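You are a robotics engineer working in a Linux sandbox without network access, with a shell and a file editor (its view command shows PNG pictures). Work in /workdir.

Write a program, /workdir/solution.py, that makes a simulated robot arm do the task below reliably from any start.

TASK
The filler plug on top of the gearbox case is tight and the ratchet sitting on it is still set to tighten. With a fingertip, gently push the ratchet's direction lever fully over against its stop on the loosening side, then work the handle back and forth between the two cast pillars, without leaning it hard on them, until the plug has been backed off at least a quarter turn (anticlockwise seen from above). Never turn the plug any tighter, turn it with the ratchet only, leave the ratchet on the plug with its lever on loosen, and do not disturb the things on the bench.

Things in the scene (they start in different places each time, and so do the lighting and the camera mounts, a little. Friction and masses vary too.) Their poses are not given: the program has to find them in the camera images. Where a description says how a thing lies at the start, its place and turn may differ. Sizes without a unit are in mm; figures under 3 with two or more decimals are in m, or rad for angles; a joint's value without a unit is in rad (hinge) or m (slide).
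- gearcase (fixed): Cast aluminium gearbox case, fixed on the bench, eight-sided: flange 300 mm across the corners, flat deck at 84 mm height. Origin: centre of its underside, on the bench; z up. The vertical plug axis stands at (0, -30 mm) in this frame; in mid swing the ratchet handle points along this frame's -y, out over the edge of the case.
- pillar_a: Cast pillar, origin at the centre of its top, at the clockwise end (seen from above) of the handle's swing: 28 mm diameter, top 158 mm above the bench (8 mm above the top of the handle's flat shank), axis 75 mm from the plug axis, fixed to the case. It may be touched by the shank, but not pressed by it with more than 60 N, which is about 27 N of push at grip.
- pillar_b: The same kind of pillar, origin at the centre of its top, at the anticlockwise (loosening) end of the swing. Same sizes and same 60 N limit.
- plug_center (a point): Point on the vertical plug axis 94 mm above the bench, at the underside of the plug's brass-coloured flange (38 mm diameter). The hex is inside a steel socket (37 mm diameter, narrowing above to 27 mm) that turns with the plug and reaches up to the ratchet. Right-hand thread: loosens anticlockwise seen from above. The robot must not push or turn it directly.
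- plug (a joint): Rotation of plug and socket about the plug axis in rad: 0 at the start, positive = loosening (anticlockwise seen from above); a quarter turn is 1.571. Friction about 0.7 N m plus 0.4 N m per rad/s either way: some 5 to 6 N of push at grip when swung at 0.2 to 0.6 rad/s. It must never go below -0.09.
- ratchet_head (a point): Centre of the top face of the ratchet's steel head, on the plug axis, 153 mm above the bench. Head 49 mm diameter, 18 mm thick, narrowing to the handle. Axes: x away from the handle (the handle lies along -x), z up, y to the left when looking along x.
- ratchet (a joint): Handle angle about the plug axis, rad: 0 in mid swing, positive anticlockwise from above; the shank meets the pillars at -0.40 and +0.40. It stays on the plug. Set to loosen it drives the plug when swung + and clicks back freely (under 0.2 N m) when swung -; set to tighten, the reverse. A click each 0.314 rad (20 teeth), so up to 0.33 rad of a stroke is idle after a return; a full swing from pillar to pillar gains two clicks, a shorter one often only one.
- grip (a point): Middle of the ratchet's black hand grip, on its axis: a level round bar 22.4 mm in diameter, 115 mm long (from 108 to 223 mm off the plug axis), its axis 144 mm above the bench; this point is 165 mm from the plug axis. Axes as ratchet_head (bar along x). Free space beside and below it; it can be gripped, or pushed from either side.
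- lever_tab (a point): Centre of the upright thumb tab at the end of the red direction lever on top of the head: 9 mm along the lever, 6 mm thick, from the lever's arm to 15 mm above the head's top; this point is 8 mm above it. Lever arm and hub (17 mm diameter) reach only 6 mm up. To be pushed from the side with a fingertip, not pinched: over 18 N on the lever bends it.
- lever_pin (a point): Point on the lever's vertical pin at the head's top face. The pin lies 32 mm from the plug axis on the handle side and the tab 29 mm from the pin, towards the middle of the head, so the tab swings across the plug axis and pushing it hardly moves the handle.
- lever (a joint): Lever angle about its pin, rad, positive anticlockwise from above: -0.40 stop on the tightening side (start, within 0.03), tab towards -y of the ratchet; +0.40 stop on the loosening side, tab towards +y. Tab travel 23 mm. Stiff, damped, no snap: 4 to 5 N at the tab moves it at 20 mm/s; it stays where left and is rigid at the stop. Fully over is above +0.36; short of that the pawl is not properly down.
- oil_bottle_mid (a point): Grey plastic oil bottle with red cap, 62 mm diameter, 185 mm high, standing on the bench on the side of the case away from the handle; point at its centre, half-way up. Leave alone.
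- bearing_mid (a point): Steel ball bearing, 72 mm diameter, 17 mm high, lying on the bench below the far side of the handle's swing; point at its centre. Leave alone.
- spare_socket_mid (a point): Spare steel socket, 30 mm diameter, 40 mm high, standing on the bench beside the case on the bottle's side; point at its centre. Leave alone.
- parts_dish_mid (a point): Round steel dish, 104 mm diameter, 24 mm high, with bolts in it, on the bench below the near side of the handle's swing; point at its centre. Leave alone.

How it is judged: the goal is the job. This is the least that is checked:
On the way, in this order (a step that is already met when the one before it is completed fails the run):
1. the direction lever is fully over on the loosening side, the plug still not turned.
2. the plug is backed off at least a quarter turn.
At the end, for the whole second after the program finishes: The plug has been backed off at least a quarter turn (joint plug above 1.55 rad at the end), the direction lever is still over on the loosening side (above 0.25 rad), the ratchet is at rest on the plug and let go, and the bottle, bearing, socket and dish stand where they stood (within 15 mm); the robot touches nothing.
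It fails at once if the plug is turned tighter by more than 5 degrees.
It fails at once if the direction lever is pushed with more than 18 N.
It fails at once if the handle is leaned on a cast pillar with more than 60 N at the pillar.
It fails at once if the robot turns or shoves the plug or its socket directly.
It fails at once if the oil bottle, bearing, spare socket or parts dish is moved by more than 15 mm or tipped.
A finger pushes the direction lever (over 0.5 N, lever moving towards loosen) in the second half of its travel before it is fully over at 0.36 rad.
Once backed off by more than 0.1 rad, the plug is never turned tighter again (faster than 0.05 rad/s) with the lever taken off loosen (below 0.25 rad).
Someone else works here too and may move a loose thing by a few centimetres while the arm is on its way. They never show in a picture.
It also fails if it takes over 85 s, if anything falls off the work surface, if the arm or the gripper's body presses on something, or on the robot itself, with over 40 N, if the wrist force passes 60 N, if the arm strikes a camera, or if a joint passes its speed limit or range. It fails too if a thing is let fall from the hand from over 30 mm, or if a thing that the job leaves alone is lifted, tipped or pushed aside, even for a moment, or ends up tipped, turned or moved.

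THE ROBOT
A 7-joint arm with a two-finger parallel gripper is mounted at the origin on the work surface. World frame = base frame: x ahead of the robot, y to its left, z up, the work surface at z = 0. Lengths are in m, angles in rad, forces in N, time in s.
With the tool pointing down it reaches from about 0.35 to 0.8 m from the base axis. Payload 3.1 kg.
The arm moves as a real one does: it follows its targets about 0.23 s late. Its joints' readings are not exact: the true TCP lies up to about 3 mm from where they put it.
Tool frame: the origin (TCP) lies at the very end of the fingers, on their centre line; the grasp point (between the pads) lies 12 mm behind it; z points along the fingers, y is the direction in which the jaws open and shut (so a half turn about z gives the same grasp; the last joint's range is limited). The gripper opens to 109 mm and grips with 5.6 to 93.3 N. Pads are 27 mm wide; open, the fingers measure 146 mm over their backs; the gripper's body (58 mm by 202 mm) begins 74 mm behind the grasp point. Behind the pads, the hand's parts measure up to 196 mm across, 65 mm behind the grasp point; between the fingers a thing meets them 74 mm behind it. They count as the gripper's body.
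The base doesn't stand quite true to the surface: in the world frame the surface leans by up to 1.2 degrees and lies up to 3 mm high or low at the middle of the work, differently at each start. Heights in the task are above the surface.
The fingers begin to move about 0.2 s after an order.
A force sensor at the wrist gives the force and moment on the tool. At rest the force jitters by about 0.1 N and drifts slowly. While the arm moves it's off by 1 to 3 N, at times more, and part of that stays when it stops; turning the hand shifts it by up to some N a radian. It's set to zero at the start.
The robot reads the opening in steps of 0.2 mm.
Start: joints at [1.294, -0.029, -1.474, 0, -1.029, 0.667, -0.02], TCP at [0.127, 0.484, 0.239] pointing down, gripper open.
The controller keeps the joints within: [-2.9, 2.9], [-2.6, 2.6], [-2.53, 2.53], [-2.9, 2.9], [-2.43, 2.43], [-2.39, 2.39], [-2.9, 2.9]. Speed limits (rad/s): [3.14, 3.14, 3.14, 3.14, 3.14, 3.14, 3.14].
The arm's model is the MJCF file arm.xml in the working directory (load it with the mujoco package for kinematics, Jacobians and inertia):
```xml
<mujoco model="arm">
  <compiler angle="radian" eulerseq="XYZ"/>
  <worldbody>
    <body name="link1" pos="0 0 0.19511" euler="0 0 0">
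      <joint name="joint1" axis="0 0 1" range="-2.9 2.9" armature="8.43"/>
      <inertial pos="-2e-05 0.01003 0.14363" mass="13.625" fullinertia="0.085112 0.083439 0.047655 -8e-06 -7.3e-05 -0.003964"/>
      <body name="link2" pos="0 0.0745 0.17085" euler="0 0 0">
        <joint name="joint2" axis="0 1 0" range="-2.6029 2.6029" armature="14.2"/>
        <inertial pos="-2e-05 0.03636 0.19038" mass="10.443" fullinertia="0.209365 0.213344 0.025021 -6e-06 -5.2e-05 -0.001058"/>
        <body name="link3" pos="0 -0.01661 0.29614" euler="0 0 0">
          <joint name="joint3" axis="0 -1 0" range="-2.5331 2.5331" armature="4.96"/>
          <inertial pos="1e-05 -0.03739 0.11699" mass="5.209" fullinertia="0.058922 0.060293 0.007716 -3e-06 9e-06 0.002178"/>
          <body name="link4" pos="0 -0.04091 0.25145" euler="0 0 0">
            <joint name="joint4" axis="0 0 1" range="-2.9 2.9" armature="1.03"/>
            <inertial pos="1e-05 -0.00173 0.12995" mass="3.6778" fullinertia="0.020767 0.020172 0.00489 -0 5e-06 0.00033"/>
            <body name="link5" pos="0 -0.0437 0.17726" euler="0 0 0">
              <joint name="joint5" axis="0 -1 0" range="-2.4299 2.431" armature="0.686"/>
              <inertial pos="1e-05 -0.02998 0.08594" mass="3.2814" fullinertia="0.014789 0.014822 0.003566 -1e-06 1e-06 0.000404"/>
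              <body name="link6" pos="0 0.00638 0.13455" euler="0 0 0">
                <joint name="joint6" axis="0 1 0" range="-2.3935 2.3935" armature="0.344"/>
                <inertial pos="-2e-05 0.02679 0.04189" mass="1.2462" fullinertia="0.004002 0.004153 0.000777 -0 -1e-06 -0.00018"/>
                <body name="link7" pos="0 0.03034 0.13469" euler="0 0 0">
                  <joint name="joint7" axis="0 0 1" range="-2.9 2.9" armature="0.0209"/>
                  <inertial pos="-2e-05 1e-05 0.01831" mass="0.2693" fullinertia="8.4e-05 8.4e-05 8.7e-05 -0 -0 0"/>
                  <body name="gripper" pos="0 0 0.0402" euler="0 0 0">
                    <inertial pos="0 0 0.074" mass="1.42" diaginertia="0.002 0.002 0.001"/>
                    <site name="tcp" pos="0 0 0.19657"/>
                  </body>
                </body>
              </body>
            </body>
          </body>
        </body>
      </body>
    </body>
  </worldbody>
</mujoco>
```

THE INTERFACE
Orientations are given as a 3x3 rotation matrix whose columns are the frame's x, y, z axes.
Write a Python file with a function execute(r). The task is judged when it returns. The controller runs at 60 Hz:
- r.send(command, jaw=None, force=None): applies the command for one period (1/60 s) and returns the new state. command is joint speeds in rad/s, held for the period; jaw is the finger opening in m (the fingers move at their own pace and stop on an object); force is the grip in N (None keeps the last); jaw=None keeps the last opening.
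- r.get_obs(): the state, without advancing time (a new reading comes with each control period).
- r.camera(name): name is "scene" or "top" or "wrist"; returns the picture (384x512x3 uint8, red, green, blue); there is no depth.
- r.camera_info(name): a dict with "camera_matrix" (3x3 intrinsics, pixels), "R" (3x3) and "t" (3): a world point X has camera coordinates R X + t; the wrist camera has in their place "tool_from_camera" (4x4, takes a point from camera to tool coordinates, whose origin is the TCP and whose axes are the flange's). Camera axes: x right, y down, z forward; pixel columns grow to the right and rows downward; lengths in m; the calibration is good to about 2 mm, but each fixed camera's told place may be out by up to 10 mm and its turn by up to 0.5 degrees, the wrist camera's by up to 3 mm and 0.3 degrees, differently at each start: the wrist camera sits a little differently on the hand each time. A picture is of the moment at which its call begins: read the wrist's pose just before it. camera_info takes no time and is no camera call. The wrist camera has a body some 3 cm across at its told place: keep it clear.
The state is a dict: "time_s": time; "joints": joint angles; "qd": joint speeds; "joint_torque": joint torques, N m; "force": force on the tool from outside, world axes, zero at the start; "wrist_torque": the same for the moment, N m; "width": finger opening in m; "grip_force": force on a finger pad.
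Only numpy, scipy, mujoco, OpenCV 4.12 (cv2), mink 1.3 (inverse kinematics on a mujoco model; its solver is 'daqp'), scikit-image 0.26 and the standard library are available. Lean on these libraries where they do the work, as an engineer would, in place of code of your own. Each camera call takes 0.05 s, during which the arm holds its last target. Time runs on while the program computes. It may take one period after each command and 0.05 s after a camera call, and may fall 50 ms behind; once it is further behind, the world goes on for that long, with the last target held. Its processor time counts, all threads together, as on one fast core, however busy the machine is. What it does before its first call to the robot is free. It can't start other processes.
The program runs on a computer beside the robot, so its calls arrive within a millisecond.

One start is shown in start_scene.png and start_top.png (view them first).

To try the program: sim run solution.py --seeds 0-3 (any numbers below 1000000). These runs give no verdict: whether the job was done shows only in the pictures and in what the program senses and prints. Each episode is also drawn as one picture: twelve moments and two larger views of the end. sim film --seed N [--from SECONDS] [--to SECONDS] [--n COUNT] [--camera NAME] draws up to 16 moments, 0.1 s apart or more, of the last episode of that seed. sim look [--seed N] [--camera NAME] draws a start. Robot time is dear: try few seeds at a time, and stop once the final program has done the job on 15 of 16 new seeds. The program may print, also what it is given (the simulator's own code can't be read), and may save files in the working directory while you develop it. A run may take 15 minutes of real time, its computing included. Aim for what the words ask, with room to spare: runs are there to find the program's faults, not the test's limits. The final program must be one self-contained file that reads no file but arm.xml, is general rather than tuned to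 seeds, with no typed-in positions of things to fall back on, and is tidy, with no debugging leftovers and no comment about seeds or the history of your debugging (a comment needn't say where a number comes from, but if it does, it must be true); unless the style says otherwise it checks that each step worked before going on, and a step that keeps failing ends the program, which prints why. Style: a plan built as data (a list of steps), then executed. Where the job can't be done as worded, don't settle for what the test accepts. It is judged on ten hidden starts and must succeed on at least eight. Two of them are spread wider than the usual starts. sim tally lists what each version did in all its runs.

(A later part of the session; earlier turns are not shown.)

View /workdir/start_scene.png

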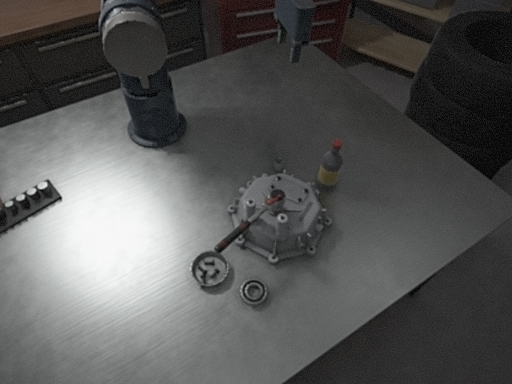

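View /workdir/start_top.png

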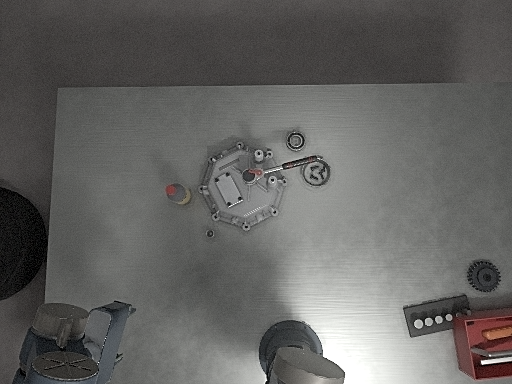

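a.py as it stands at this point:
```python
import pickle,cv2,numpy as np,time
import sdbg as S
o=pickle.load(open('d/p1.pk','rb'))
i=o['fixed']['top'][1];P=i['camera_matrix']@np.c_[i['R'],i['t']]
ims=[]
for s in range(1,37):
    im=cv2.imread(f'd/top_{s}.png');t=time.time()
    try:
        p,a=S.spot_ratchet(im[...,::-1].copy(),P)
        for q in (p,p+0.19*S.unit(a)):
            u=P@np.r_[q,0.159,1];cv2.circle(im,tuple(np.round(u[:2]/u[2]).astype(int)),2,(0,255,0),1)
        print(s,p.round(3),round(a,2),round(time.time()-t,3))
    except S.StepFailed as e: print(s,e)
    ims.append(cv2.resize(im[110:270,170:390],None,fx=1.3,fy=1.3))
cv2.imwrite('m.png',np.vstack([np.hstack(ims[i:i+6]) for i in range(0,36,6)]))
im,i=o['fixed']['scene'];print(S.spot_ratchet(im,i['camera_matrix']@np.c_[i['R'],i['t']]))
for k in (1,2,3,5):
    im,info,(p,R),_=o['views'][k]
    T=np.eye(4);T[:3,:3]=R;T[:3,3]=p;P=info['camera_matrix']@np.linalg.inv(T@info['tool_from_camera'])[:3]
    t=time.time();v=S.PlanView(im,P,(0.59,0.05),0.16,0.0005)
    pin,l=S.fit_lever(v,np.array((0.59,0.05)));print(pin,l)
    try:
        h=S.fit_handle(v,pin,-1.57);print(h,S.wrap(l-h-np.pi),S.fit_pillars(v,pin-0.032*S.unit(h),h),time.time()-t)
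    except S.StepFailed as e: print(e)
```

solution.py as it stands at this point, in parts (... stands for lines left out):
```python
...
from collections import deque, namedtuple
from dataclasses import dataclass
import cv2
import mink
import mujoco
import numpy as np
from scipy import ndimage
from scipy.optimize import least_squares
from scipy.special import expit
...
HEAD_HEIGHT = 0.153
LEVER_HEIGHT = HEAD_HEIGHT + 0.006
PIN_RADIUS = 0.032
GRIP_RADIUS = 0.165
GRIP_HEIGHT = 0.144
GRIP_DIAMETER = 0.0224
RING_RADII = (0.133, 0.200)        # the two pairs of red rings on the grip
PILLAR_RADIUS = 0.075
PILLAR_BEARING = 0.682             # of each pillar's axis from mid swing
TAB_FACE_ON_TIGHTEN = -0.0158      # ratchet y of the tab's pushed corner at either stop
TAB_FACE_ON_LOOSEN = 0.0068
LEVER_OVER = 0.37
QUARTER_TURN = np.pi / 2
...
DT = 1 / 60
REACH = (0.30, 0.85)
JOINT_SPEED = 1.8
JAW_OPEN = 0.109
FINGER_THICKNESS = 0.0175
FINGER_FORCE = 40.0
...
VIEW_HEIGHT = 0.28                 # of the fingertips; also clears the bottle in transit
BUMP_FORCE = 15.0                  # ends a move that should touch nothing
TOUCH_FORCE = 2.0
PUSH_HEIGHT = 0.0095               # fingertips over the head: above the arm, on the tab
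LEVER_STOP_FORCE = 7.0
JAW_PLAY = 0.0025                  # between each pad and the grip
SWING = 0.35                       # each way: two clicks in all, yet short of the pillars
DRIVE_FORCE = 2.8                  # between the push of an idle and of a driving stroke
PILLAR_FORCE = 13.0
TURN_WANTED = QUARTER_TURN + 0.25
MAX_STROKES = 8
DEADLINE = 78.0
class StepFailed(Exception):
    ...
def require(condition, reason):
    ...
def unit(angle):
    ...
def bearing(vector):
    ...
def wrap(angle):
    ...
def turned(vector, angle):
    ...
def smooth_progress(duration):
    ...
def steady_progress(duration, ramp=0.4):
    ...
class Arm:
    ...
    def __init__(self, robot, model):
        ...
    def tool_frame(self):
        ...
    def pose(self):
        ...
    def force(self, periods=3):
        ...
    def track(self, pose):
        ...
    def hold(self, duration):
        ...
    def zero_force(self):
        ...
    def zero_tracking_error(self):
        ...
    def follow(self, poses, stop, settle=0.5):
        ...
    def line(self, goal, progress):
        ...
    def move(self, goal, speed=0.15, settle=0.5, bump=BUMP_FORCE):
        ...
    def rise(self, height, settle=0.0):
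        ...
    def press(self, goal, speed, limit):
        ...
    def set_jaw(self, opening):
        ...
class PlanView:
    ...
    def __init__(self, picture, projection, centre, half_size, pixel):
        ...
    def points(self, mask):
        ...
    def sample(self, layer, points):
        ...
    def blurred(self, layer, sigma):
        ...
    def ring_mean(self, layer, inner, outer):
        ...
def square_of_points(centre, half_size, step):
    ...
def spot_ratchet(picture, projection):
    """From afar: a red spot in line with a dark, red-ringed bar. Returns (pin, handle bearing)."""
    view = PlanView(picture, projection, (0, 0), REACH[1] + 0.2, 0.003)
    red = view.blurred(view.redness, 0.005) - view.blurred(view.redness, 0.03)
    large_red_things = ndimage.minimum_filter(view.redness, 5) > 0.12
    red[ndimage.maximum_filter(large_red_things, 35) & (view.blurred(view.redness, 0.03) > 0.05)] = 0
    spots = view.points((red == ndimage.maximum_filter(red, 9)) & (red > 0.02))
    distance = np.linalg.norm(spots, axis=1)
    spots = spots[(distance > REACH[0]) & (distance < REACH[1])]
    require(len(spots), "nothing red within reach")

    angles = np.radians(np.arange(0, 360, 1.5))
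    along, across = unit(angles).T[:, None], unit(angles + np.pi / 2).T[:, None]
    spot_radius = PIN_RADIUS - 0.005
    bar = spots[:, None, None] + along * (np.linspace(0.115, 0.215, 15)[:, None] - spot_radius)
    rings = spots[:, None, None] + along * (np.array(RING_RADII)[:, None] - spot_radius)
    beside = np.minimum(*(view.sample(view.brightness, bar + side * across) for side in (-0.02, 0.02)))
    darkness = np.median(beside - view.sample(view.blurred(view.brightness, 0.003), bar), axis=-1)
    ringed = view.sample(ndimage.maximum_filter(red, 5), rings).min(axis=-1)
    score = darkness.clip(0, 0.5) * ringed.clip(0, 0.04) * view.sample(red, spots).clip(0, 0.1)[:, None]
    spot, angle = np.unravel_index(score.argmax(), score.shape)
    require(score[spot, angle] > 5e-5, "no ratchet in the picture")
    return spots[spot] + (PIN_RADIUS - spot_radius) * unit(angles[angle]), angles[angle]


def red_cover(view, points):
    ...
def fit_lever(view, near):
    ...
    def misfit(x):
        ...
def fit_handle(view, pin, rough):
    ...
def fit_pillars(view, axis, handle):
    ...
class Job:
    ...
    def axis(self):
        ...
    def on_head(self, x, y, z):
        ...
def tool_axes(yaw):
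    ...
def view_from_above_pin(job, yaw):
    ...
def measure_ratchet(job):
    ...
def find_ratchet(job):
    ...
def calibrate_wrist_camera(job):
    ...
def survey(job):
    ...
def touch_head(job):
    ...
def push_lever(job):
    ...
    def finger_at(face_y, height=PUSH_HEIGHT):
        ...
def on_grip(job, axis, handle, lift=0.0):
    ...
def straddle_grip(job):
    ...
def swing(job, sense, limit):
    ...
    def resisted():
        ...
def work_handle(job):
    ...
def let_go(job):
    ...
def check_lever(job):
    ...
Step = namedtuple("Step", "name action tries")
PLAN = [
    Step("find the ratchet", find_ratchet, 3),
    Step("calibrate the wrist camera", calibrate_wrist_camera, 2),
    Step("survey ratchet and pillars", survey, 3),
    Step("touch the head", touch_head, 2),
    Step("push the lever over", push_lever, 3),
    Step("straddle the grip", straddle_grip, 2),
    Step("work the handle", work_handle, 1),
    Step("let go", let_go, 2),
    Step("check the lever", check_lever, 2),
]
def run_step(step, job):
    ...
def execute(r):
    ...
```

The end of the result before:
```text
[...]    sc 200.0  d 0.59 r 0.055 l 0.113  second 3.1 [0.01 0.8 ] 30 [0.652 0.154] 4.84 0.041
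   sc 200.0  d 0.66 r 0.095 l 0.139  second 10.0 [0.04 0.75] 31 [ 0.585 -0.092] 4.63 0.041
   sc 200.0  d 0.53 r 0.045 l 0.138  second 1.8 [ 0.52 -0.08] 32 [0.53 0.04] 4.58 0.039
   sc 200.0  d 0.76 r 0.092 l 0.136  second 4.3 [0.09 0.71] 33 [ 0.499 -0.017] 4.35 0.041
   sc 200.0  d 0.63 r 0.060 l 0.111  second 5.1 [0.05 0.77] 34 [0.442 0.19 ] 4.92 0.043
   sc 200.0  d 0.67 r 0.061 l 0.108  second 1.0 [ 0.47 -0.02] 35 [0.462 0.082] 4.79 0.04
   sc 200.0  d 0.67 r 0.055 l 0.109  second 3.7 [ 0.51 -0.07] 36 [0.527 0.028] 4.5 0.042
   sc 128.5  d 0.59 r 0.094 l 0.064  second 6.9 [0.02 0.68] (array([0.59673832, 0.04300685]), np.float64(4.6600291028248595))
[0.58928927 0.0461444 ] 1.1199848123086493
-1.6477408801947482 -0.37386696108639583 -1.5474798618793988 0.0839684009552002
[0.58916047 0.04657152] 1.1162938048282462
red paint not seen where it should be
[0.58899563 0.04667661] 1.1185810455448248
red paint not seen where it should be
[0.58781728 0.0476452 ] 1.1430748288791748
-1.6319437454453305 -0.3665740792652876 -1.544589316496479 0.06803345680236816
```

```bash
cd /workdir; python - <<'E'
s=open('/workdir/solution.py').read()
s=s.replace('''    score = darkness.clip(0, 0.5) * ringed.clip(0, 0.04) * view.sample(red, spots).clip(0, 0.1)[:, None]
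''','''    score = (np.tanh(darkness.clip(0) / 0.5) * np.tanh(ringed.clip(0) / 0.04)
             * np.tanh(view.sample(red, spots) / 0.1)[:, None])
''').replace("score[spot, angle] > 5e-5","score[spot, angle] > 0.12")
open('/workdir/solution.py','w').write(s)
E
sed -i 's/import sdbg as S/import solution as S/' a.py; python a.py | awk '{printf "%s | ",$0}'; echo
cat > wrap.txt <<'E'

import pickle as _pk
_execute=execute; _run_step=run_step; _L={'log':[],'pics':[],'marks':[]}; _J=[]
class _R:
    def __init__(s,r): s.r=r
    def __getattr__(s,n): return getattr(s.r,n)
    def send(s,c,**k):
        o=s.r.send(c,**k); a=_J[0].arm
        _L['log'].append(np.r_[o['time_s'],a.target,a.pose(),o['force'],o['width'],o['grip_force'],o['joints'],c,o['wrist_torque']]); return o
    def camera(s,n):
        im=s.r.camera(n); _L['pics'].append((n,im,s.r.camera_info(n),_J[0].arm.tool_frame(),_J[0].arm.state['time_s'],_J[0].pin,_J[0].handle)); return im
def run_step(step,job):
    _J[:]=[job]; t=job.arm.state['time_s']; ok=_run_step(step,job)
    _L['marks'].append((step.name,t,job.arm.state['time_s'],None if job.pin is None else job.axis,job.handle,job.mid_swing,job.head_z)); return ok
def execute(r):
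    try: _execute(_R(r))
    finally:
        n='d/run_%d.pk'%(abs(r.camera_info('top')['t'][0])*1e6); print(n); _pk.dump(_L,open(n,'wb'))
E
cat solution.py wrap.txt > dev.py; sim run dev.py --seeds 1
```

```text
1 [0.585 0.07 ] 4.63 0.047 | 2 [0.542 0.073] 4.42 0.044 | 3 [0.56  0.061] 4.42 0.047 | 4 [0.582 0.145] 4.66 0.046 | 5 [0.525 0.196] 4.63 0.047 | 6 [0.475 0.121] 4.92 0.045 | 7 [0.575 0.202] 4.58 0.049 | 8 [0.55  0.106] 4.97 0.044 | 9 [0.646 0.046] 5.0 0.043 | 10 [0.548 0.04 ] 4.5 0.046 | 11 [0.479 0.106] 4.58 0.046 | 12 [0.587 0.205] 4.5 0.044 | 13 [0.477 0.121] 4.63 0.044 | 14 [0.535 0.124] 4.95 0.048 | 15 [0.544 0.1  ] 4.4 0.046 | 16 [0.624 0.001] 4.71 0.044 | 17 [ 0.55  -0.095] 4.32 0.044 | 18 [0.549 0.076] 4.74 0.046 | 19 [0.539 0.229] 4.48 0.044 | 20 [0.561 0.004] 4.71 0.044 | 21 [0.626 0.1  ] 4.48 0.042 | 22 [ 0.657 -0.008] 4.79 0.043 | 23 [0.655 0.001] 4.4 0.043 | 24 [ 0.605 -0.08 ] 4.42 0.041 | 25 [ 0.579 -0.127] 4.14 0.042 | 26 [ 0.625 -0.065] 4.84 0.045 | 27 [0.521 0.1  ] 5.08 0.05 | 28 [0.547 0.044] 4.24 0.046 | 29 [0.559 0.058] 4.4 0.045 | 30 [0.652 0.154] 4.87 0.045 | 31 [ 0.585 -0.092] 4.66 0.045 | 32 [0.53 0.04] 4.61 0.043 | 33 [ 0.5   -0.017] 4.42 0.044 | 34 [0.442 0.19 ] 4.95 0.044 | 35 [0.462 0.082] 4.79 0.041 | 36 [0.527 0.028] 4.5 0.045 | (array([0.59686912, 0.04300171]), np.float64(4.686209041604775)) | [0.58928927 0.0461444 ] 1.1199848123086493 | -1.6477408801947482 -0.37386696108639583 -1.5474798618793988 0.09501528739929199 | [0.58916047 0.04657152] 1.1162938048282462 | red paint not seen where it should be | [0.58899563 0.04667661] 1.1185810455448248 | red paint not seen where it should be | [0.58781728 0.0476452 ] 1.1430748288791748 | -1.6319437454453305 -0.3665740792652876 -1.544589316496479 0.0712580680847168 | 
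seed 1: ran (72.98 s, 0.28 s of it while the program computed)
  peaks (forces smoothed over 0.04 s; joint_speed as a share of its limit): {'wrist_N': 8.71, 'joint_speed': 0.46}
  printed:
      1.4 s  find the ratchet: pin near [0.582 0.064]
      8.0 s  calibrate the wrist camera: camera off by [-2.3 -2.7] mm
      9.4 s  survey ratchet and pillars: plug axis at [0.5884 0.0758], handle at -0.092, lever at -0.378
     16.6 s  touch the head: its top is at z = 0.1522
     29.7 s  push the lever over: stop felt at y = 8.3 mm, lever seen at +0.412
     34.0 s  straddle the grip: jaws at 28.8 mm
     68.4 s  work the handle: strokes gained [0.36 0.35 0.35 0.36 0.36 0.37], 2.13 rad in all
     70.0 s  let go: hand clear
     71.5 s  check the lever: lever at +0.405, handle at +0.249
    Done.
    d/run_114129.pk
seed 1 drawn, picture: /workdir/pics/film_3_1.png
1 run
```

```bash
cd /workdir; cat > pl.py <<'E'
import pickle,cv2,numpy as np,sys
import solution as S
def plot(t,ys,title,w=1500,h=230):
    im=np.full((h,w,3),255,np.uint8);lo=min(y.min() for y in ys);hi=max(y.max() for y in ys)+1e-9
    X=lambda t_:50+(t_-t[0])/(t[-1]-t[0])*(w-60);Y=lambda y:h-18-(y-lo)/(hi-lo)*(h-36)
    st=10**np.floor(np.log10((hi-lo)/3));st*=2 if (hi-lo)/st>12 else 1
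    for v in np.arange(np.ceil(lo/st)*st,hi,st): cv2.line(im,(50,int(Y(v))),(w,int(Y(v))),(220,)*3);cv2.putText(im,'%.3g'%round(v,6),(0,int(Y(v))+4),0,.4,(0,0,0))
    for v in range(int(t[0])+1,int(t[-1])+1): cv2.line(im,(int(X(v)),0),(int(X(v)),h),(230,)*3);cv2.putText(im,str(v),(int(X(v)),h-3),0,.4,(0,0,0))
    for y,c in zip(ys,[(0,0,220),(0,150,0),(220,0,0),(0,0,0)]): cv2.polylines(im,[np.c_[X(t),Y(y)].astype(np.int32)],False,c,1,cv2.LINE_AA)
    cv2.putText(im,title,(60,14),0,.5,(0,0,0));return im
def panels(f,which='tlw'):
    L=pickle.load(open(f,'rb'));A=np.array(L['log']);M={m[0]:m for m in L['marks']};P=[]
    def seg(n): m=M[n];return A[(A[:,0]>m[1])&(A[:,0]<=m[2])]
    sv=M['survey ratchet and pillars']
    if 't' in which:
        a=seg('touch the head');a=a[a[:,7]<0.175];P+=[plot(a[:,0],[a[:,11],(a[:,3]-.153)*1e3,(a[:,7]-.153)*1e3],'touch Fz, z')]
    if 'l' in which:
        a=seg('push the lever over');a=a[a[:,7]<0.172];u=S.unit(sv[4]-np.pi/2)
        P+=[plot(a[:,0],[-a[:,9:11]@u,a[:,11],-a[:,9:11]@S.unit(sv[4])],'lever push, Fz, Fx')]
        if 't' in which:P+=[plot(a[:,0],[((a[:,1:3]-sv[3])@u)*1e3+17.5,((a[:,5:7]-sv[3])@u)*1e3+17.5],'face y')]
    if 'w' in which:
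        a=seg('work the handle');ax=M['straddle the grip'][3];an=S.bearing((a[:,5:7]-ax).T);tn=S.unit(an+np.pi/2).T
        P+=[plot(a[:,0],[-(a[:,9:11]*tn).sum(1),a[:,11],a[:,13],10*S.wrap(an-sv[5])],'push, Fz, grip_force, 10*angle')]
        if 't' in which:P+=[plot(a[:,0],[a[:,12]*1e3],'width')]
    return P
if __name__=='__main__':
    cv2.imwrite('m.png',np.vstack(sum([panels(f,sys.argv[1]) for f in sys.argv[2:]],[])))
    L=pickle.load(open(sys.argv[2],'rb'));I=[p[1] for p in L['pics'] if p[0]=='wrist'][::2]
    I+=[I[0]*0]*6;cv2.imwrite('m2.png',np.vstack([np.hstack(I[:3]),np.hstack(I[3:6])])[...,::-1])
E
python pl.py tlw d/run_114129.pk
```

View /workdir/m.png

View /workdir/m2.png

View /workdir/pics/film_3_1.png

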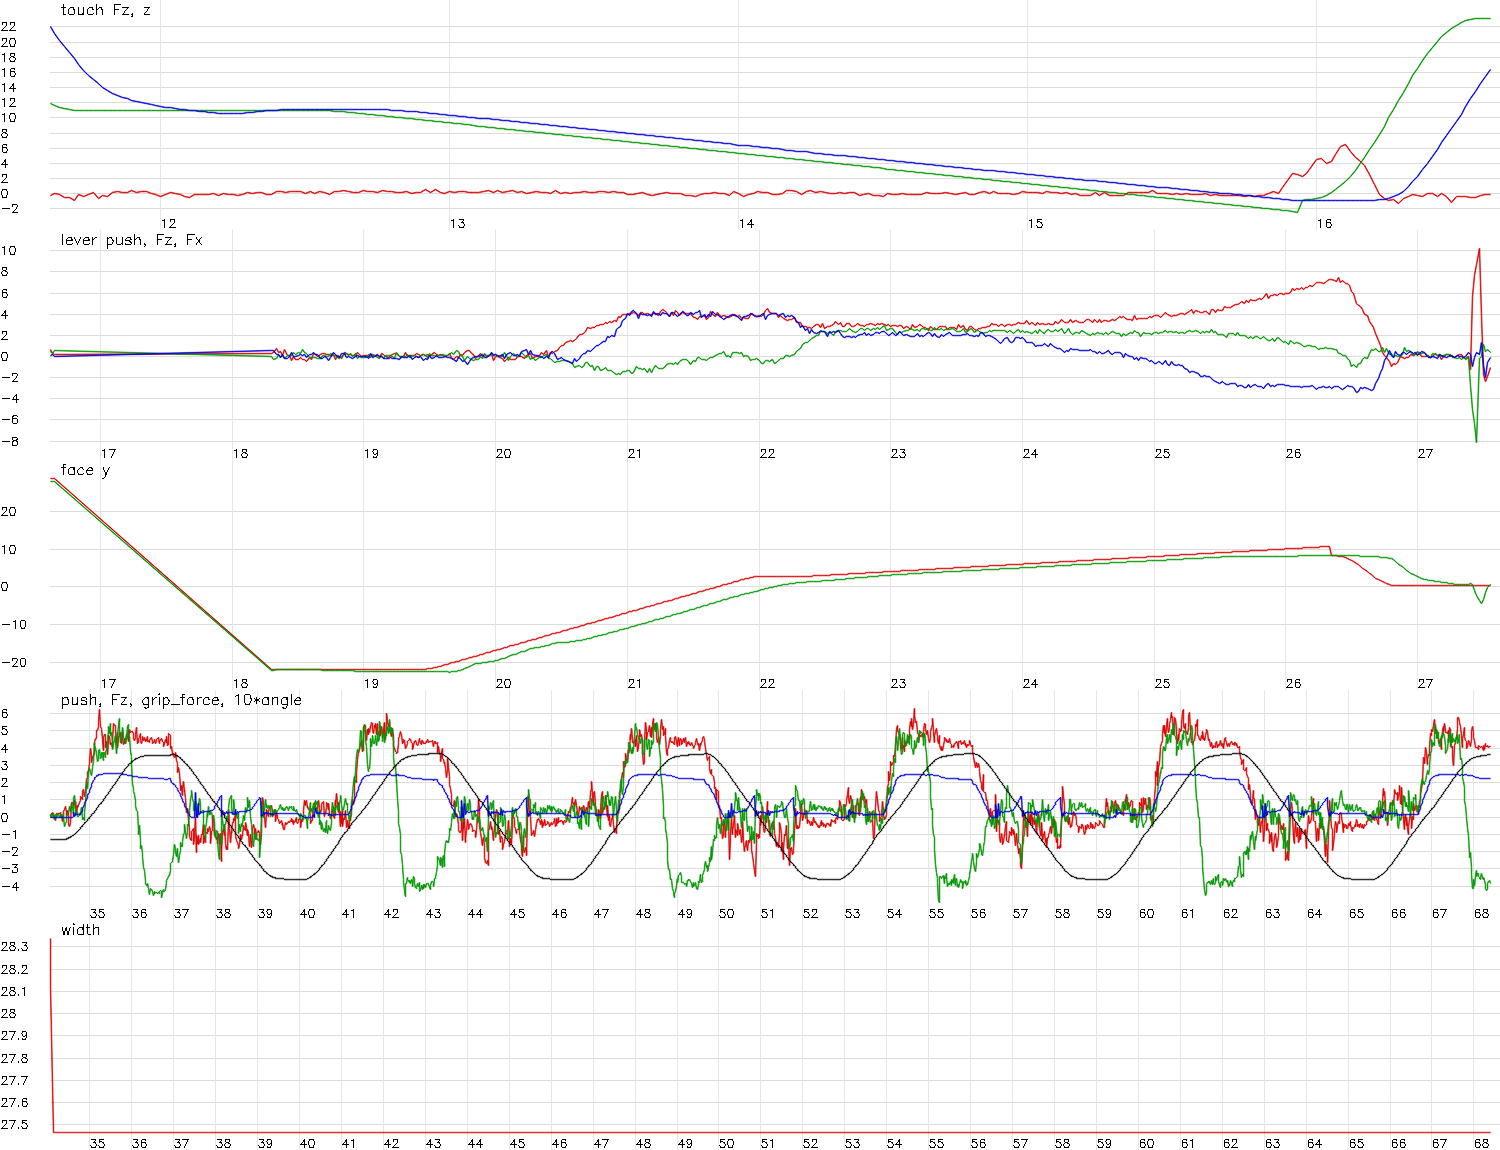

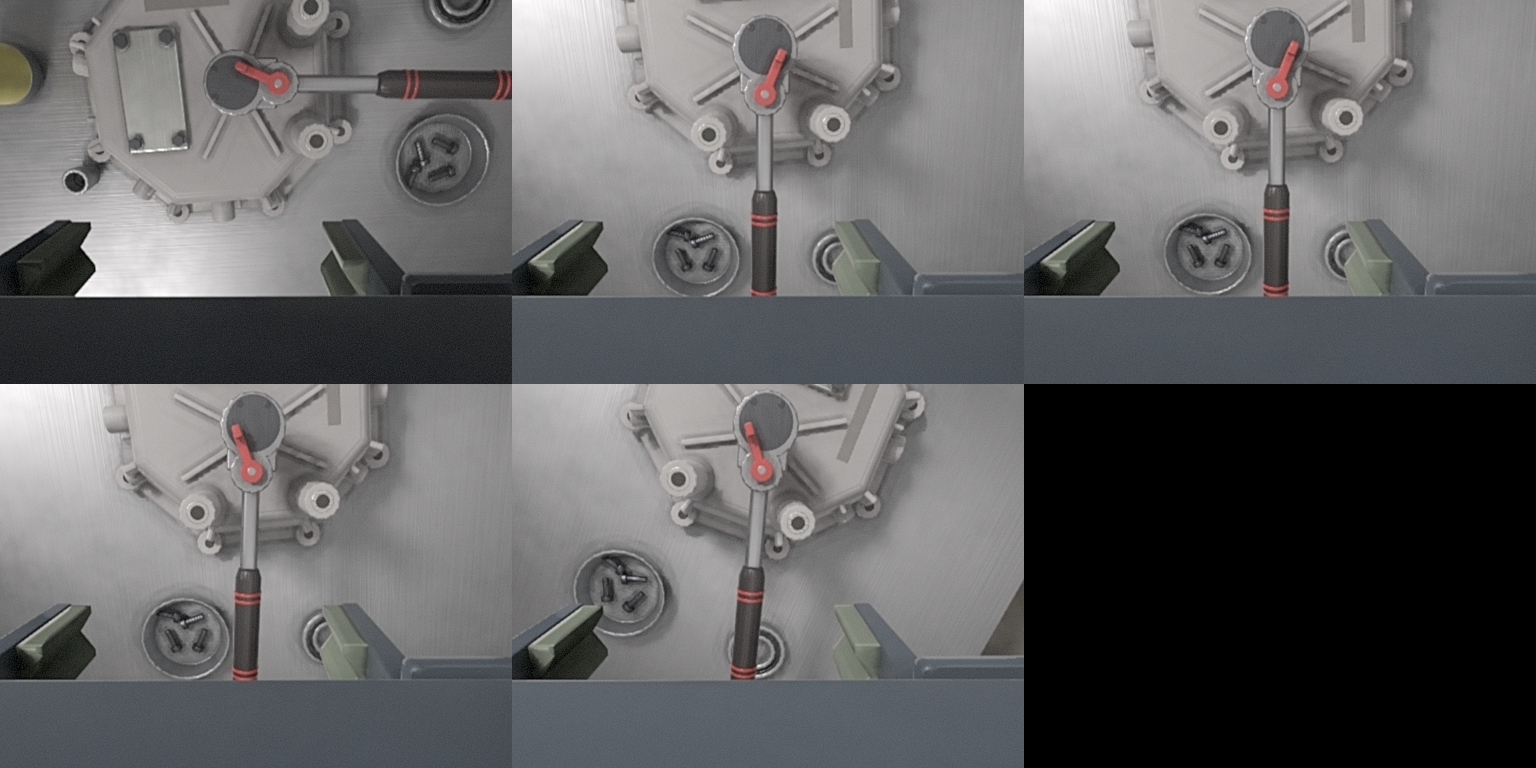

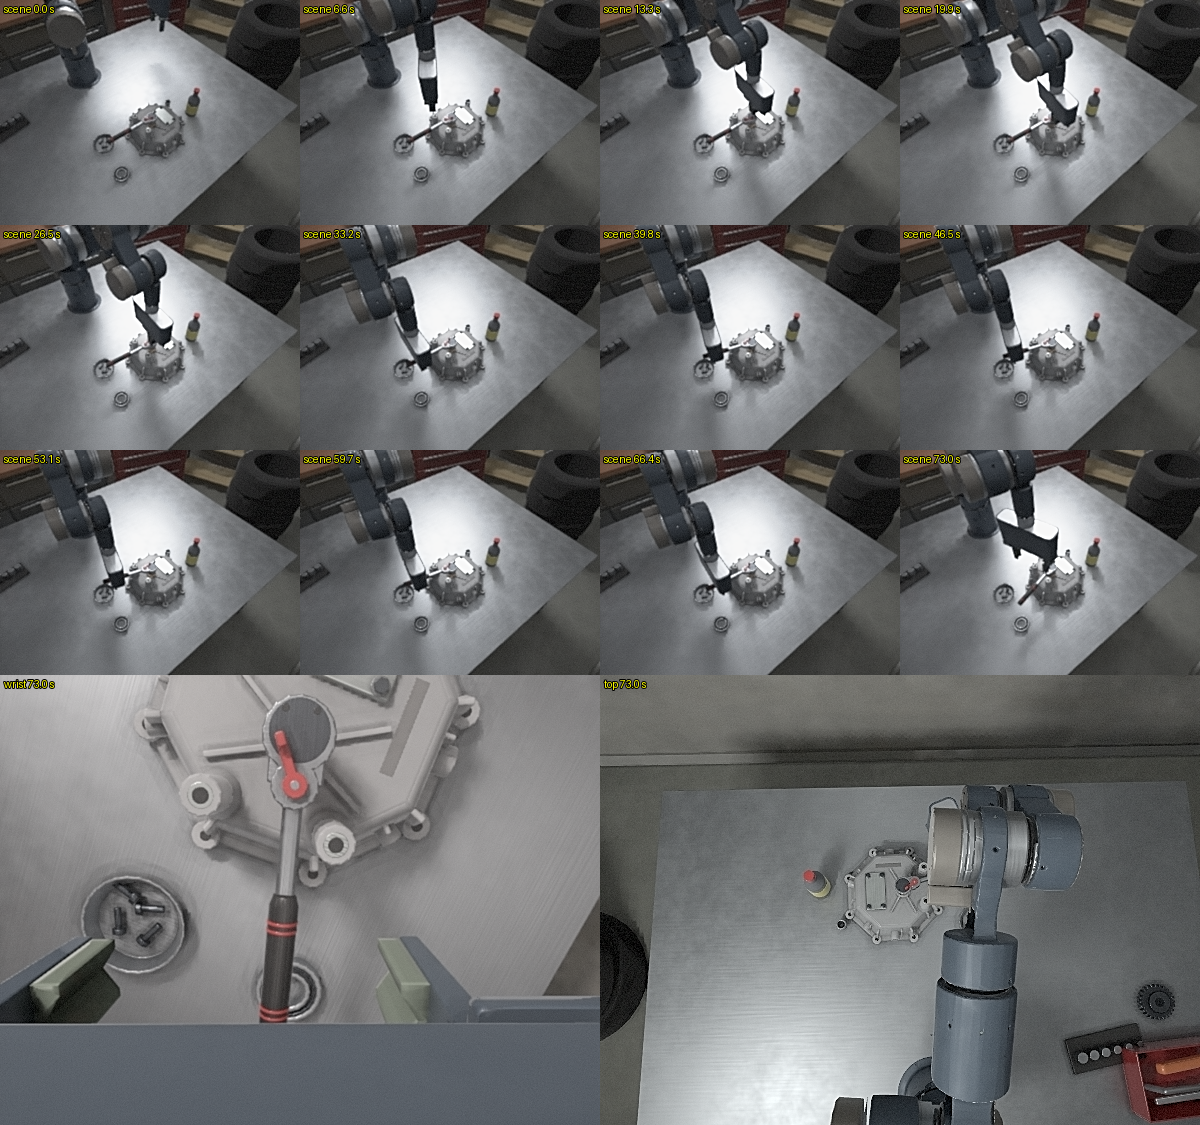

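```bash
cd /workdir; sim film --seed 1 --from 36.5 --to 44 --n 12 --camera wrist; python - <<'E'
import pickle,numpy as np,solution as S
np.set_printoptions(precision=3,suppress=True,linewidth=200)
L=pickle.load(open('d/run_114129.pk','rb'));A=np.array(L['log']);M={m[0]:m for m in L['marks']}
ax=M['straddle the grip'][3];mid=M['straddle the grip'][5]
for a in A[(A[:,0]>33.5)&(A[:,0]<43.5)][::5]:
    an=S.bearing(a[5:7]-ax);print(np.array([a[0],S.wrap(a[4]-mid),S.wrap(an-mid),S.wrap(a[8]-mid),np.linalg.norm(a[5:7]-ax),a[7],-a[9:11]@S.unit(an+np.pi/2),a[9:11]@S.unit(an),a[11],a[13],*a[-3:]]))
E
```

```text
picture: /workdir/pics/part_0_1.png
[33.517 -0.132 -0.129 -0.132  0.165  0.129  0.08  -0.02   0.115  0.    -0.021  0.023  0.002]
[33.6   -0.132 -0.129 -0.132  0.165  0.129  0.154 -0.02   0.101  0.    -0.018  0.024  0.004]
[33.683 -0.132 -0.129 -0.132  0.165  0.129 -0.044  0.12   0.268  0.    -0.024  0.027 -0.005]
[33.767 -0.132 -0.129 -0.132  0.165  0.129 -0.047 -0.156  0.125  0.    -0.015  0.023  0.001]
[33.85  -0.132 -0.129 -0.132  0.165  0.129 -0.319  0.071  0.069  0.    -0.021  0.025 -0.   ]
[33.933 -0.132 -0.129 -0.132  0.165  0.129  0.066 -0.001  0.279  0.    -0.019  0.028  0.006]
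[34.017 -0.132 -0.129 -0.132  0.165  0.129  0.191 -0.132 -0.073  0.    -0.023  0.028 -0.003]
[34.1   -0.132 -0.129 -0.132  0.165  0.129  0.198 -0.164  0.01   0.    -0.02   0.03  -0.001]
[34.183 -0.13  -0.129 -0.132  0.165  0.129 -0.173 -0.033  0.172  0.    -0.022  0.027  0.   ]
[34.267 -0.125 -0.129 -0.132  0.165  0.129  0.197 -0.055 -0.019  0.    -0.023  0.03   0.001]
[34.35  -0.115 -0.129 -0.13   0.165  0.129 -0.243  0.352 -0.01   0.    -0.018  0.029 -0.002]
[34.433 -0.1   -0.128 -0.126  0.165  0.13   0.241  0.13  -0.233  0.    -0.015  0.056 -0.003]
[34.517 -0.08  -0.119 -0.119  0.165  0.13  -0.559 -0.199  0.612  0.    -0.022  0.04   0.004]
[34.6   -0.055 -0.107 -0.108  0.165  0.13   0.687 -0.252  0.184  0.049  0.023  0.124 -0.023]
[34.683 -0.027 -0.09  -0.092  0.166  0.129  0.147  0.263  0.344  0.129  0.045  0.097 -0.005]
[34.767  0.002 -0.068 -0.072  0.166  0.129  0.948  1.028  0.261  0.162  0.005  0.111 -0.003]
[34.85   0.031 -0.042 -0.047  0.166  0.129  1.598  1.278 -0.005  0.592 -0.155  0.269 -0.003]
[34.933  0.061 -0.02  -0.021  0.166  0.129  2.292  1.923  1.976  1.129 -0.265  0.555 -0.005]
[35.017  0.09   0.004  0.007  0.166  0.129  3.985  2.233  2.605  1.667 -0.3    0.791 -0.02 ]
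[35.1    0.119  0.028  0.035  0.166  0.129  3.664  1.504  4.325  2.206 -0.349  1.039 -0.022]
[35.183  0.148  0.053  0.064  0.166  0.129  5.046  1.869  3.237  2.414 -0.38   1.123 -0.033]
[35.267  0.177  0.082  0.093  0.166  0.129  5.162  0.998  3.451  2.482 -0.397  1.142 -0.032]
[35.35   0.206  0.11   0.122  0.165  0.129  4.81   0.797  3.749  2.51  -0.417  1.145 -0.034]
[35.433  0.236  0.139  0.151  0.165  0.129  4.445 -0.169  4.999  2.522 -0.439  1.14  -0.032]
[35.517  0.265  0.168  0.18   0.165  0.128  4.259  1.692  4.917  2.526 -0.463  1.129 -0.03 ]
[35.6    0.292  0.197  0.209  0.165  0.128  5.287  1.082  4.718  2.527 -0.489  1.117 -0.038]
[35.683  0.316  0.226  0.238  0.165  0.128  4.621  1.463  5.304  2.521 -0.504  1.104 -0.032]
[35.767  0.336  0.254  0.265  0.165  0.128  5.031  0.281  4.99   2.499 -0.526  1.08  -0.037]
[35.85   0.35   0.281  0.291  0.165  0.128  4.256  0.147  4.286  2.461 -0.525  1.057 -0.039]
[35.933  0.359  0.304  0.313  0.165  0.128  4.412  0.604  4.658  2.419 -0.553  1.012 -0.038]
[36.017  0.364  0.323  0.331  0.165  0.128  4.969  1.533  1.921  2.378 -0.71   0.903 -0.029]
[36.1    0.365  0.337  0.345  0.165  0.128  4.806  1.458  0.675  2.351 -0.728  0.871 -0.023]
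[36.183  0.365  0.347  0.354  0.165  0.128  4.641  1.437 -0.502  2.303 -0.749  0.811 -0.021]
[36.267  0.365  0.353  0.359  0.165  0.128  4.663  1.535 -2.316  2.273 -0.747  0.777 -0.019]
[36.35   0.365  0.357  0.362  0.165  0.128  4.419  2.524 -3.994  2.276 -0.838  0.723 -0.008]
[36.433  0.365  0.359  0.364  0.165  0.128  4.44   2.578 -4.413  2.257 -0.848  0.703 -0.008]
[36.517  0.365  0.359  0.364  0.165  0.128  4.321  2.428 -4.567  2.247 -0.849  0.708 -0.008]
[36.6    0.365  0.359  0.365  0.165  0.128  4.485  2.446 -4.376  2.24  -0.845  0.704 -0.008]
[36.683  0.364  0.359  0.365  0.165  0.128  4.491  2.175 -4.239  2.238 -0.843  0.702 -0.008]
[36.767  0.359  0.359  0.365  0.165  0.128  4.065  2.484 -4.319  2.211 -0.833  0.693 -0.006]
[36.85   0.351  0.359  0.365  0.165  0.128  4.141  2.042 -3.581  2.201 -0.796  0.718 -0.013]
[36.933  0.337  0.36   0.361  0.165  0.128  3.985  2.179 -2.714  2.199 -0.866  0.674 -0.008]
[37.017  0.317  0.36   0.356  0.165  0.128  3.443  3.226 -1.582  1.874 -0.923  0.495  0.011]
[37.1    0.293  0.352  0.345  0.165  0.129  2.613  1.91  -1.997  1.571 -0.697  0.458  0.   ]
[37.183  0.266  0.336  0.33   0.164  0.129  1.835  0.777 -1.707  1.129 -0.477  0.352  0.002]
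[37.267  0.237  0.315  0.309  0.164  0.129  1.544 -0.217 -0.421  0.669 -0.185  0.273 -0.004]
[37.35   0.208  0.294  0.286  0.164  0.13  -0.145 -1.058 -0.5    0.223  0.017  0.128 -0.001]
[37.433  0.178  0.27   0.259  0.165  0.13  -0.857 -0.544  1.548  0.    -0.028  0.001  0.005]
[37.517  0.149  0.242  0.231  0.165  0.13  -0.042 -0.202  0.882  1.399  0.098 -0.183  0.008]
[37.6    0.12   0.214  0.203  0.165  0.13  -1.588 -0.972  0.648  0.127  0.001 -0.045 -0.006]
[37.683  0.091  0.185  0.174  0.165  0.13  -1.037 -0.492  0.362  0.264  0.014 -0.085  0.015]
[37.767  0.062  0.156  0.145  0.165  0.13  -0.954 -0.046 -0.649  0.307  0.002 -0.103  0.011]
[37.85   0.033  0.127  0.116  0.165  0.131 -0.538  0.62   0.126  0.346 -0.015 -0.121  0.002]
[37.933  0.003  0.099  0.087  0.165  0.131  0.048  0.01  -0.065  0.403 -0.032 -0.142  0.009]
[38.017 -0.026  0.071  0.058  0.165  0.131 -1.281 -0.229 -0.772  0.745  0.023 -0.29   0.021]
[38.1   -0.055  0.045  0.029  0.165  0.131 -1.583 -0.677 -1.896  1.125  0.065 -0.441  0.031]
[38.183 -0.084  0.015 -0.     0.165  0.131 -0.684 -0.255 -0.653  0.203 -0.092  0.005 -0.002]
[38.267 -0.113 -0.017 -0.03   0.165  0.131 -1.706  0.263  0.047  0.3   -0.149 -0.119  0.007]
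[38.35  -0.142 -0.047 -0.059  0.165  0.131 -1.472  0.863  1.147  0.251 -0.138 -0.08   0.001]
[38.433 -0.172 -0.075 -0.088  0.165  0.131 -0.11  -1.328  1.034  0.173 -0.106 -0.053  0.001]
[38.517 -0.201 -0.105 -0.117  0.165  0.131 -1.447  0.033 -0.092  0.34  -0.143 -0.092  0.002]
[38.6   -0.23  -0.133 -0.147  0.164  0.131 -1.001  0.826 -0.705  0.298 -0.192 -0.086  0.   ]
[38.683 -0.259 -0.162 -0.176  0.164  0.131 -0.703 -0.151 -0.209  0.33  -0.183 -0.092 -0.005]
[38.767 -0.287 -0.191 -0.205  0.164  0.132 -0.694  0.659  1.163  0.373 -0.219 -0.1   -0.005]
[38.85  -0.312 -0.219 -0.234  0.164  0.132 -1.744  1.167 -0.427  0.422 -0.185 -0.12   0.   ]
[38.933 -0.332 -0.246 -0.262  0.164  0.132 -0.999 -0.908 -0.942  0.749 -0.037 -0.29   0.016]
[39.017 -0.348 -0.27  -0.288  0.164  0.132 -0.751 -2.328 -1.343  1.019  0.217 -0.456  0.049]
[39.1   -0.358 -0.292 -0.312  0.165  0.132  0.251 -0.862  0.893  0.147 -0.021 -0.003  0.035]
[39.183 -0.363 -0.317 -0.331  0.165  0.131 -0.613 -0.503  1.019  0.255 -0.08  -0.07   0.005]
[39.267 -0.365 -0.335 -0.344  0.165  0.131  0.313 -0.023  0.696  0.202 -0.045 -0.043  0.006]
[39.35  -0.365 -0.347 -0.353  0.165  0.13   0.302 -0.304  0.18   0.175 -0.039 -0.029  0.006]
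[39.433 -0.365 -0.354 -0.359  0.165  0.13  -0.283 -0.27   0.452  0.186 -0.043 -0.047  0.005]
[39.517 -0.365 -0.357 -0.362  0.165  0.129 -0.382  0.223  0.561  0.19  -0.045 -0.056  0.007]
[39.6   -0.365 -0.359 -0.364  0.165  0.129 -0.392  0.216  0.534  0.196 -0.043 -0.059  0.003]
[39.683 -0.365 -0.36  -0.364  0.165  0.129 -0.418 -0.194  0.593  0.194 -0.032 -0.064  0.001]
[39.767 -0.365 -0.361 -0.365  0.165  0.129 -0.313 -0.346  0.607  0.192 -0.026 -0.063  0.008]
[39.85  -0.364 -0.361 -0.365  0.165  0.129 -0.408 -0.27   0.37   0.193 -0.015 -0.068  0.008]
[39.933 -0.361 -0.362 -0.365  0.165  0.129 -0.284 -0.107  0.42   0.186 -0.005 -0.068  0.002]
[40.017 -0.353 -0.362 -0.365  0.165  0.129 -0.181  0.017 -0.147  0.112 -0.001 -0.035  0.007]
[40.1   -0.34  -0.362 -0.362  0.165  0.129  0.383  0.285  0.119  0.041 -0.019  0.023  0.001]
[40.183 -0.322 -0.359 -0.355  0.165  0.129  0.549 -0.358 -0.671  0.    -0.017  0.057 -0.   ]
[40.267 -0.298 -0.347 -0.345  0.165  0.13  -0.352 -0.655  0.309  0.    -0.017  0.041 -0.   ]
[40.35  -0.271 -0.332 -0.33   0.164  0.13   0.665  0.522  0.692  0.     0.01   0.12   0.005]
[40.433 -0.243 -0.314 -0.311  0.164  0.129  0.42  -0.265  0.331  0.261  0.094  0.147 -0.013]
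[40.517 -0.213 -0.289 -0.289  0.164  0.129  0.426 -0.554 -0.698  0.197  0.089  0.088 -0.004]
[40.6   -0.184 -0.262 -0.263  0.165  0.129  0.121 -0.458 -0.656  0.201  0.078  0.097 -0.007]
[40.683 -0.155 -0.235 -0.236  0.165  0.129  0.419  0.621 -0.483  0.205  0.069  0.105 -0.008]
[40.767 -0.126 -0.206 -0.208  0.165  0.129  0.006 -1.351  0.282  0.139  0.04   0.069 -0.013]
[40.85  -0.097 -0.176 -0.18   0.165  0.129  0.974 -0.07   0.084  0.134  0.061  0.085 -0.01 ]
[40.933 -0.068 -0.145 -0.151  0.165  0.129  0.832  0.116  0.379  0.143  0.05   0.084 -0.009]
[41.017 -0.038 -0.115 -0.122  0.165  0.129  0.37  -1.208  0.315  0.138  0.048  0.082 -0.003]
[41.1   -0.009 -0.087 -0.094  0.166  0.129  0.409 -0.637  1.049  0.147  0.036  0.088 -0.004]
[41.183  0.02  -0.058 -0.065  0.166  0.128 -0.686 -0.411 -0.24   0.187  0.051  0.1   -0.008]
[41.267  0.049 -0.032 -0.036  0.166  0.128  1.046 -0.629  1.245  0.716  0.082  0.357 -0.02 ]
[41.35   0.078 -0.008 -0.007  0.166  0.128  2.021 -1.028  3.594  1.269  0.046  0.613 -0.03 ]
[41.433  0.107  0.017  0.022  0.166  0.128  3.952 -0.399  3.893  1.833 -0.007  0.867 -0.04 ]
[41.517  0.137  0.041  0.051  0.166  0.128  3.873  0.55   4.73   2.264 -0.012  1.088 -0.044]
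[41.6    0.166  0.068  0.08   0.166  0.128  4.424 -0.191  4.12   2.395 -0.034  1.136 -0.051]
[41.683  0.195  0.097  0.109  0.166  0.128  5.272 -1.632  3.586  2.442 -0.059  1.155 -0.061]
[41.767  0.224  0.125  0.138  0.166  0.128  4.84  -1.087  4.283  2.462 -0.092  1.157 -0.055]
[41.85   0.253  0.154  0.167  0.166  0.128  5.418 -0.52   4.6    2.471 -0.115  1.164 -0.058]
[41.933  0.282  0.183  0.196  0.166  0.128  4.75  -1.455  5.114  2.474 -0.139  1.165 -0.057]
[42.017  0.307  0.212  0.225  0.166  0.127  5.513 -1.042  4.598  2.472 -0.168  1.166 -0.059]
[42.1    0.329  0.24   0.253  0.166  0.127  5.571 -0.555  5.226  2.458 -0.2    1.153 -0.051]
[42.183  0.345  0.267  0.28   0.166  0.127  4.65  -0.642  4.849  2.432 -0.217  1.135 -0.058]
[42.267  0.356  0.293  0.304  0.166  0.127  3.988  0.56   2.9    2.435 -0.434  1.025 -0.042]
[42.35   0.362  0.313  0.324  0.166  0.127  4.28   1.241  0.347  2.441 -0.622  0.94  -0.027]
[42.433  0.365  0.331  0.34   0.166  0.127  4.797  1.654 -2.186  2.412 -0.73   0.838 -0.018]
[42.517  0.365  0.343  0.351  0.166  0.127  3.962  2.584 -4.597  2.378 -0.806  0.763 -0.013]
[42.6    0.365  0.35   0.357  0.165  0.128  4.42   1.228 -3.685  2.303 -0.655  0.813 -0.02 ]
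[42.683  0.365  0.355  0.361  0.165  0.128  4.267  0.835 -3.807  2.251 -0.545  0.828 -0.028]
[42.767  0.365  0.358  0.363  0.165  0.128  4.445  0.741 -4.066  2.246 -0.502  0.858 -0.033]
[42.85   0.365  0.362  0.364  0.165  0.129  4.557  0.833 -3.823  2.225 -0.474  0.855 -0.035]
[42.933  0.365  0.364  0.365  0.165  0.129  4.447  0.437 -4.177  2.206 -0.449  0.855 -0.039]
[43.017  0.365  0.366  0.365  0.165  0.129  4.394  0.328 -3.843  2.197 -0.446  0.853 -0.039]
[43.1    0.362  0.366  0.365  0.165  0.129  4.395  0.281 -4.054  2.19  -0.443  0.856 -0.036]
[43.183  0.355  0.366  0.365  0.165  0.129  4.09   0.447 -3.815  2.144 -0.462  0.824 -0.026]
[43.267  0.343  0.366  0.363  0.165  0.129  4.292  0.525 -3.187  2.19  -0.49   0.848 -0.024]
[43.35   0.326  0.367  0.358  0.165  0.129  3.561  1.473 -2.81   1.887 -0.61   0.62  -0.01 ]
[43.433  0.303  0.361  0.35   0.165  0.129  3.313  2.11  -2.208  1.643 -0.689  0.485  0.006]
```

View /workdir/pics/part_0_1.png

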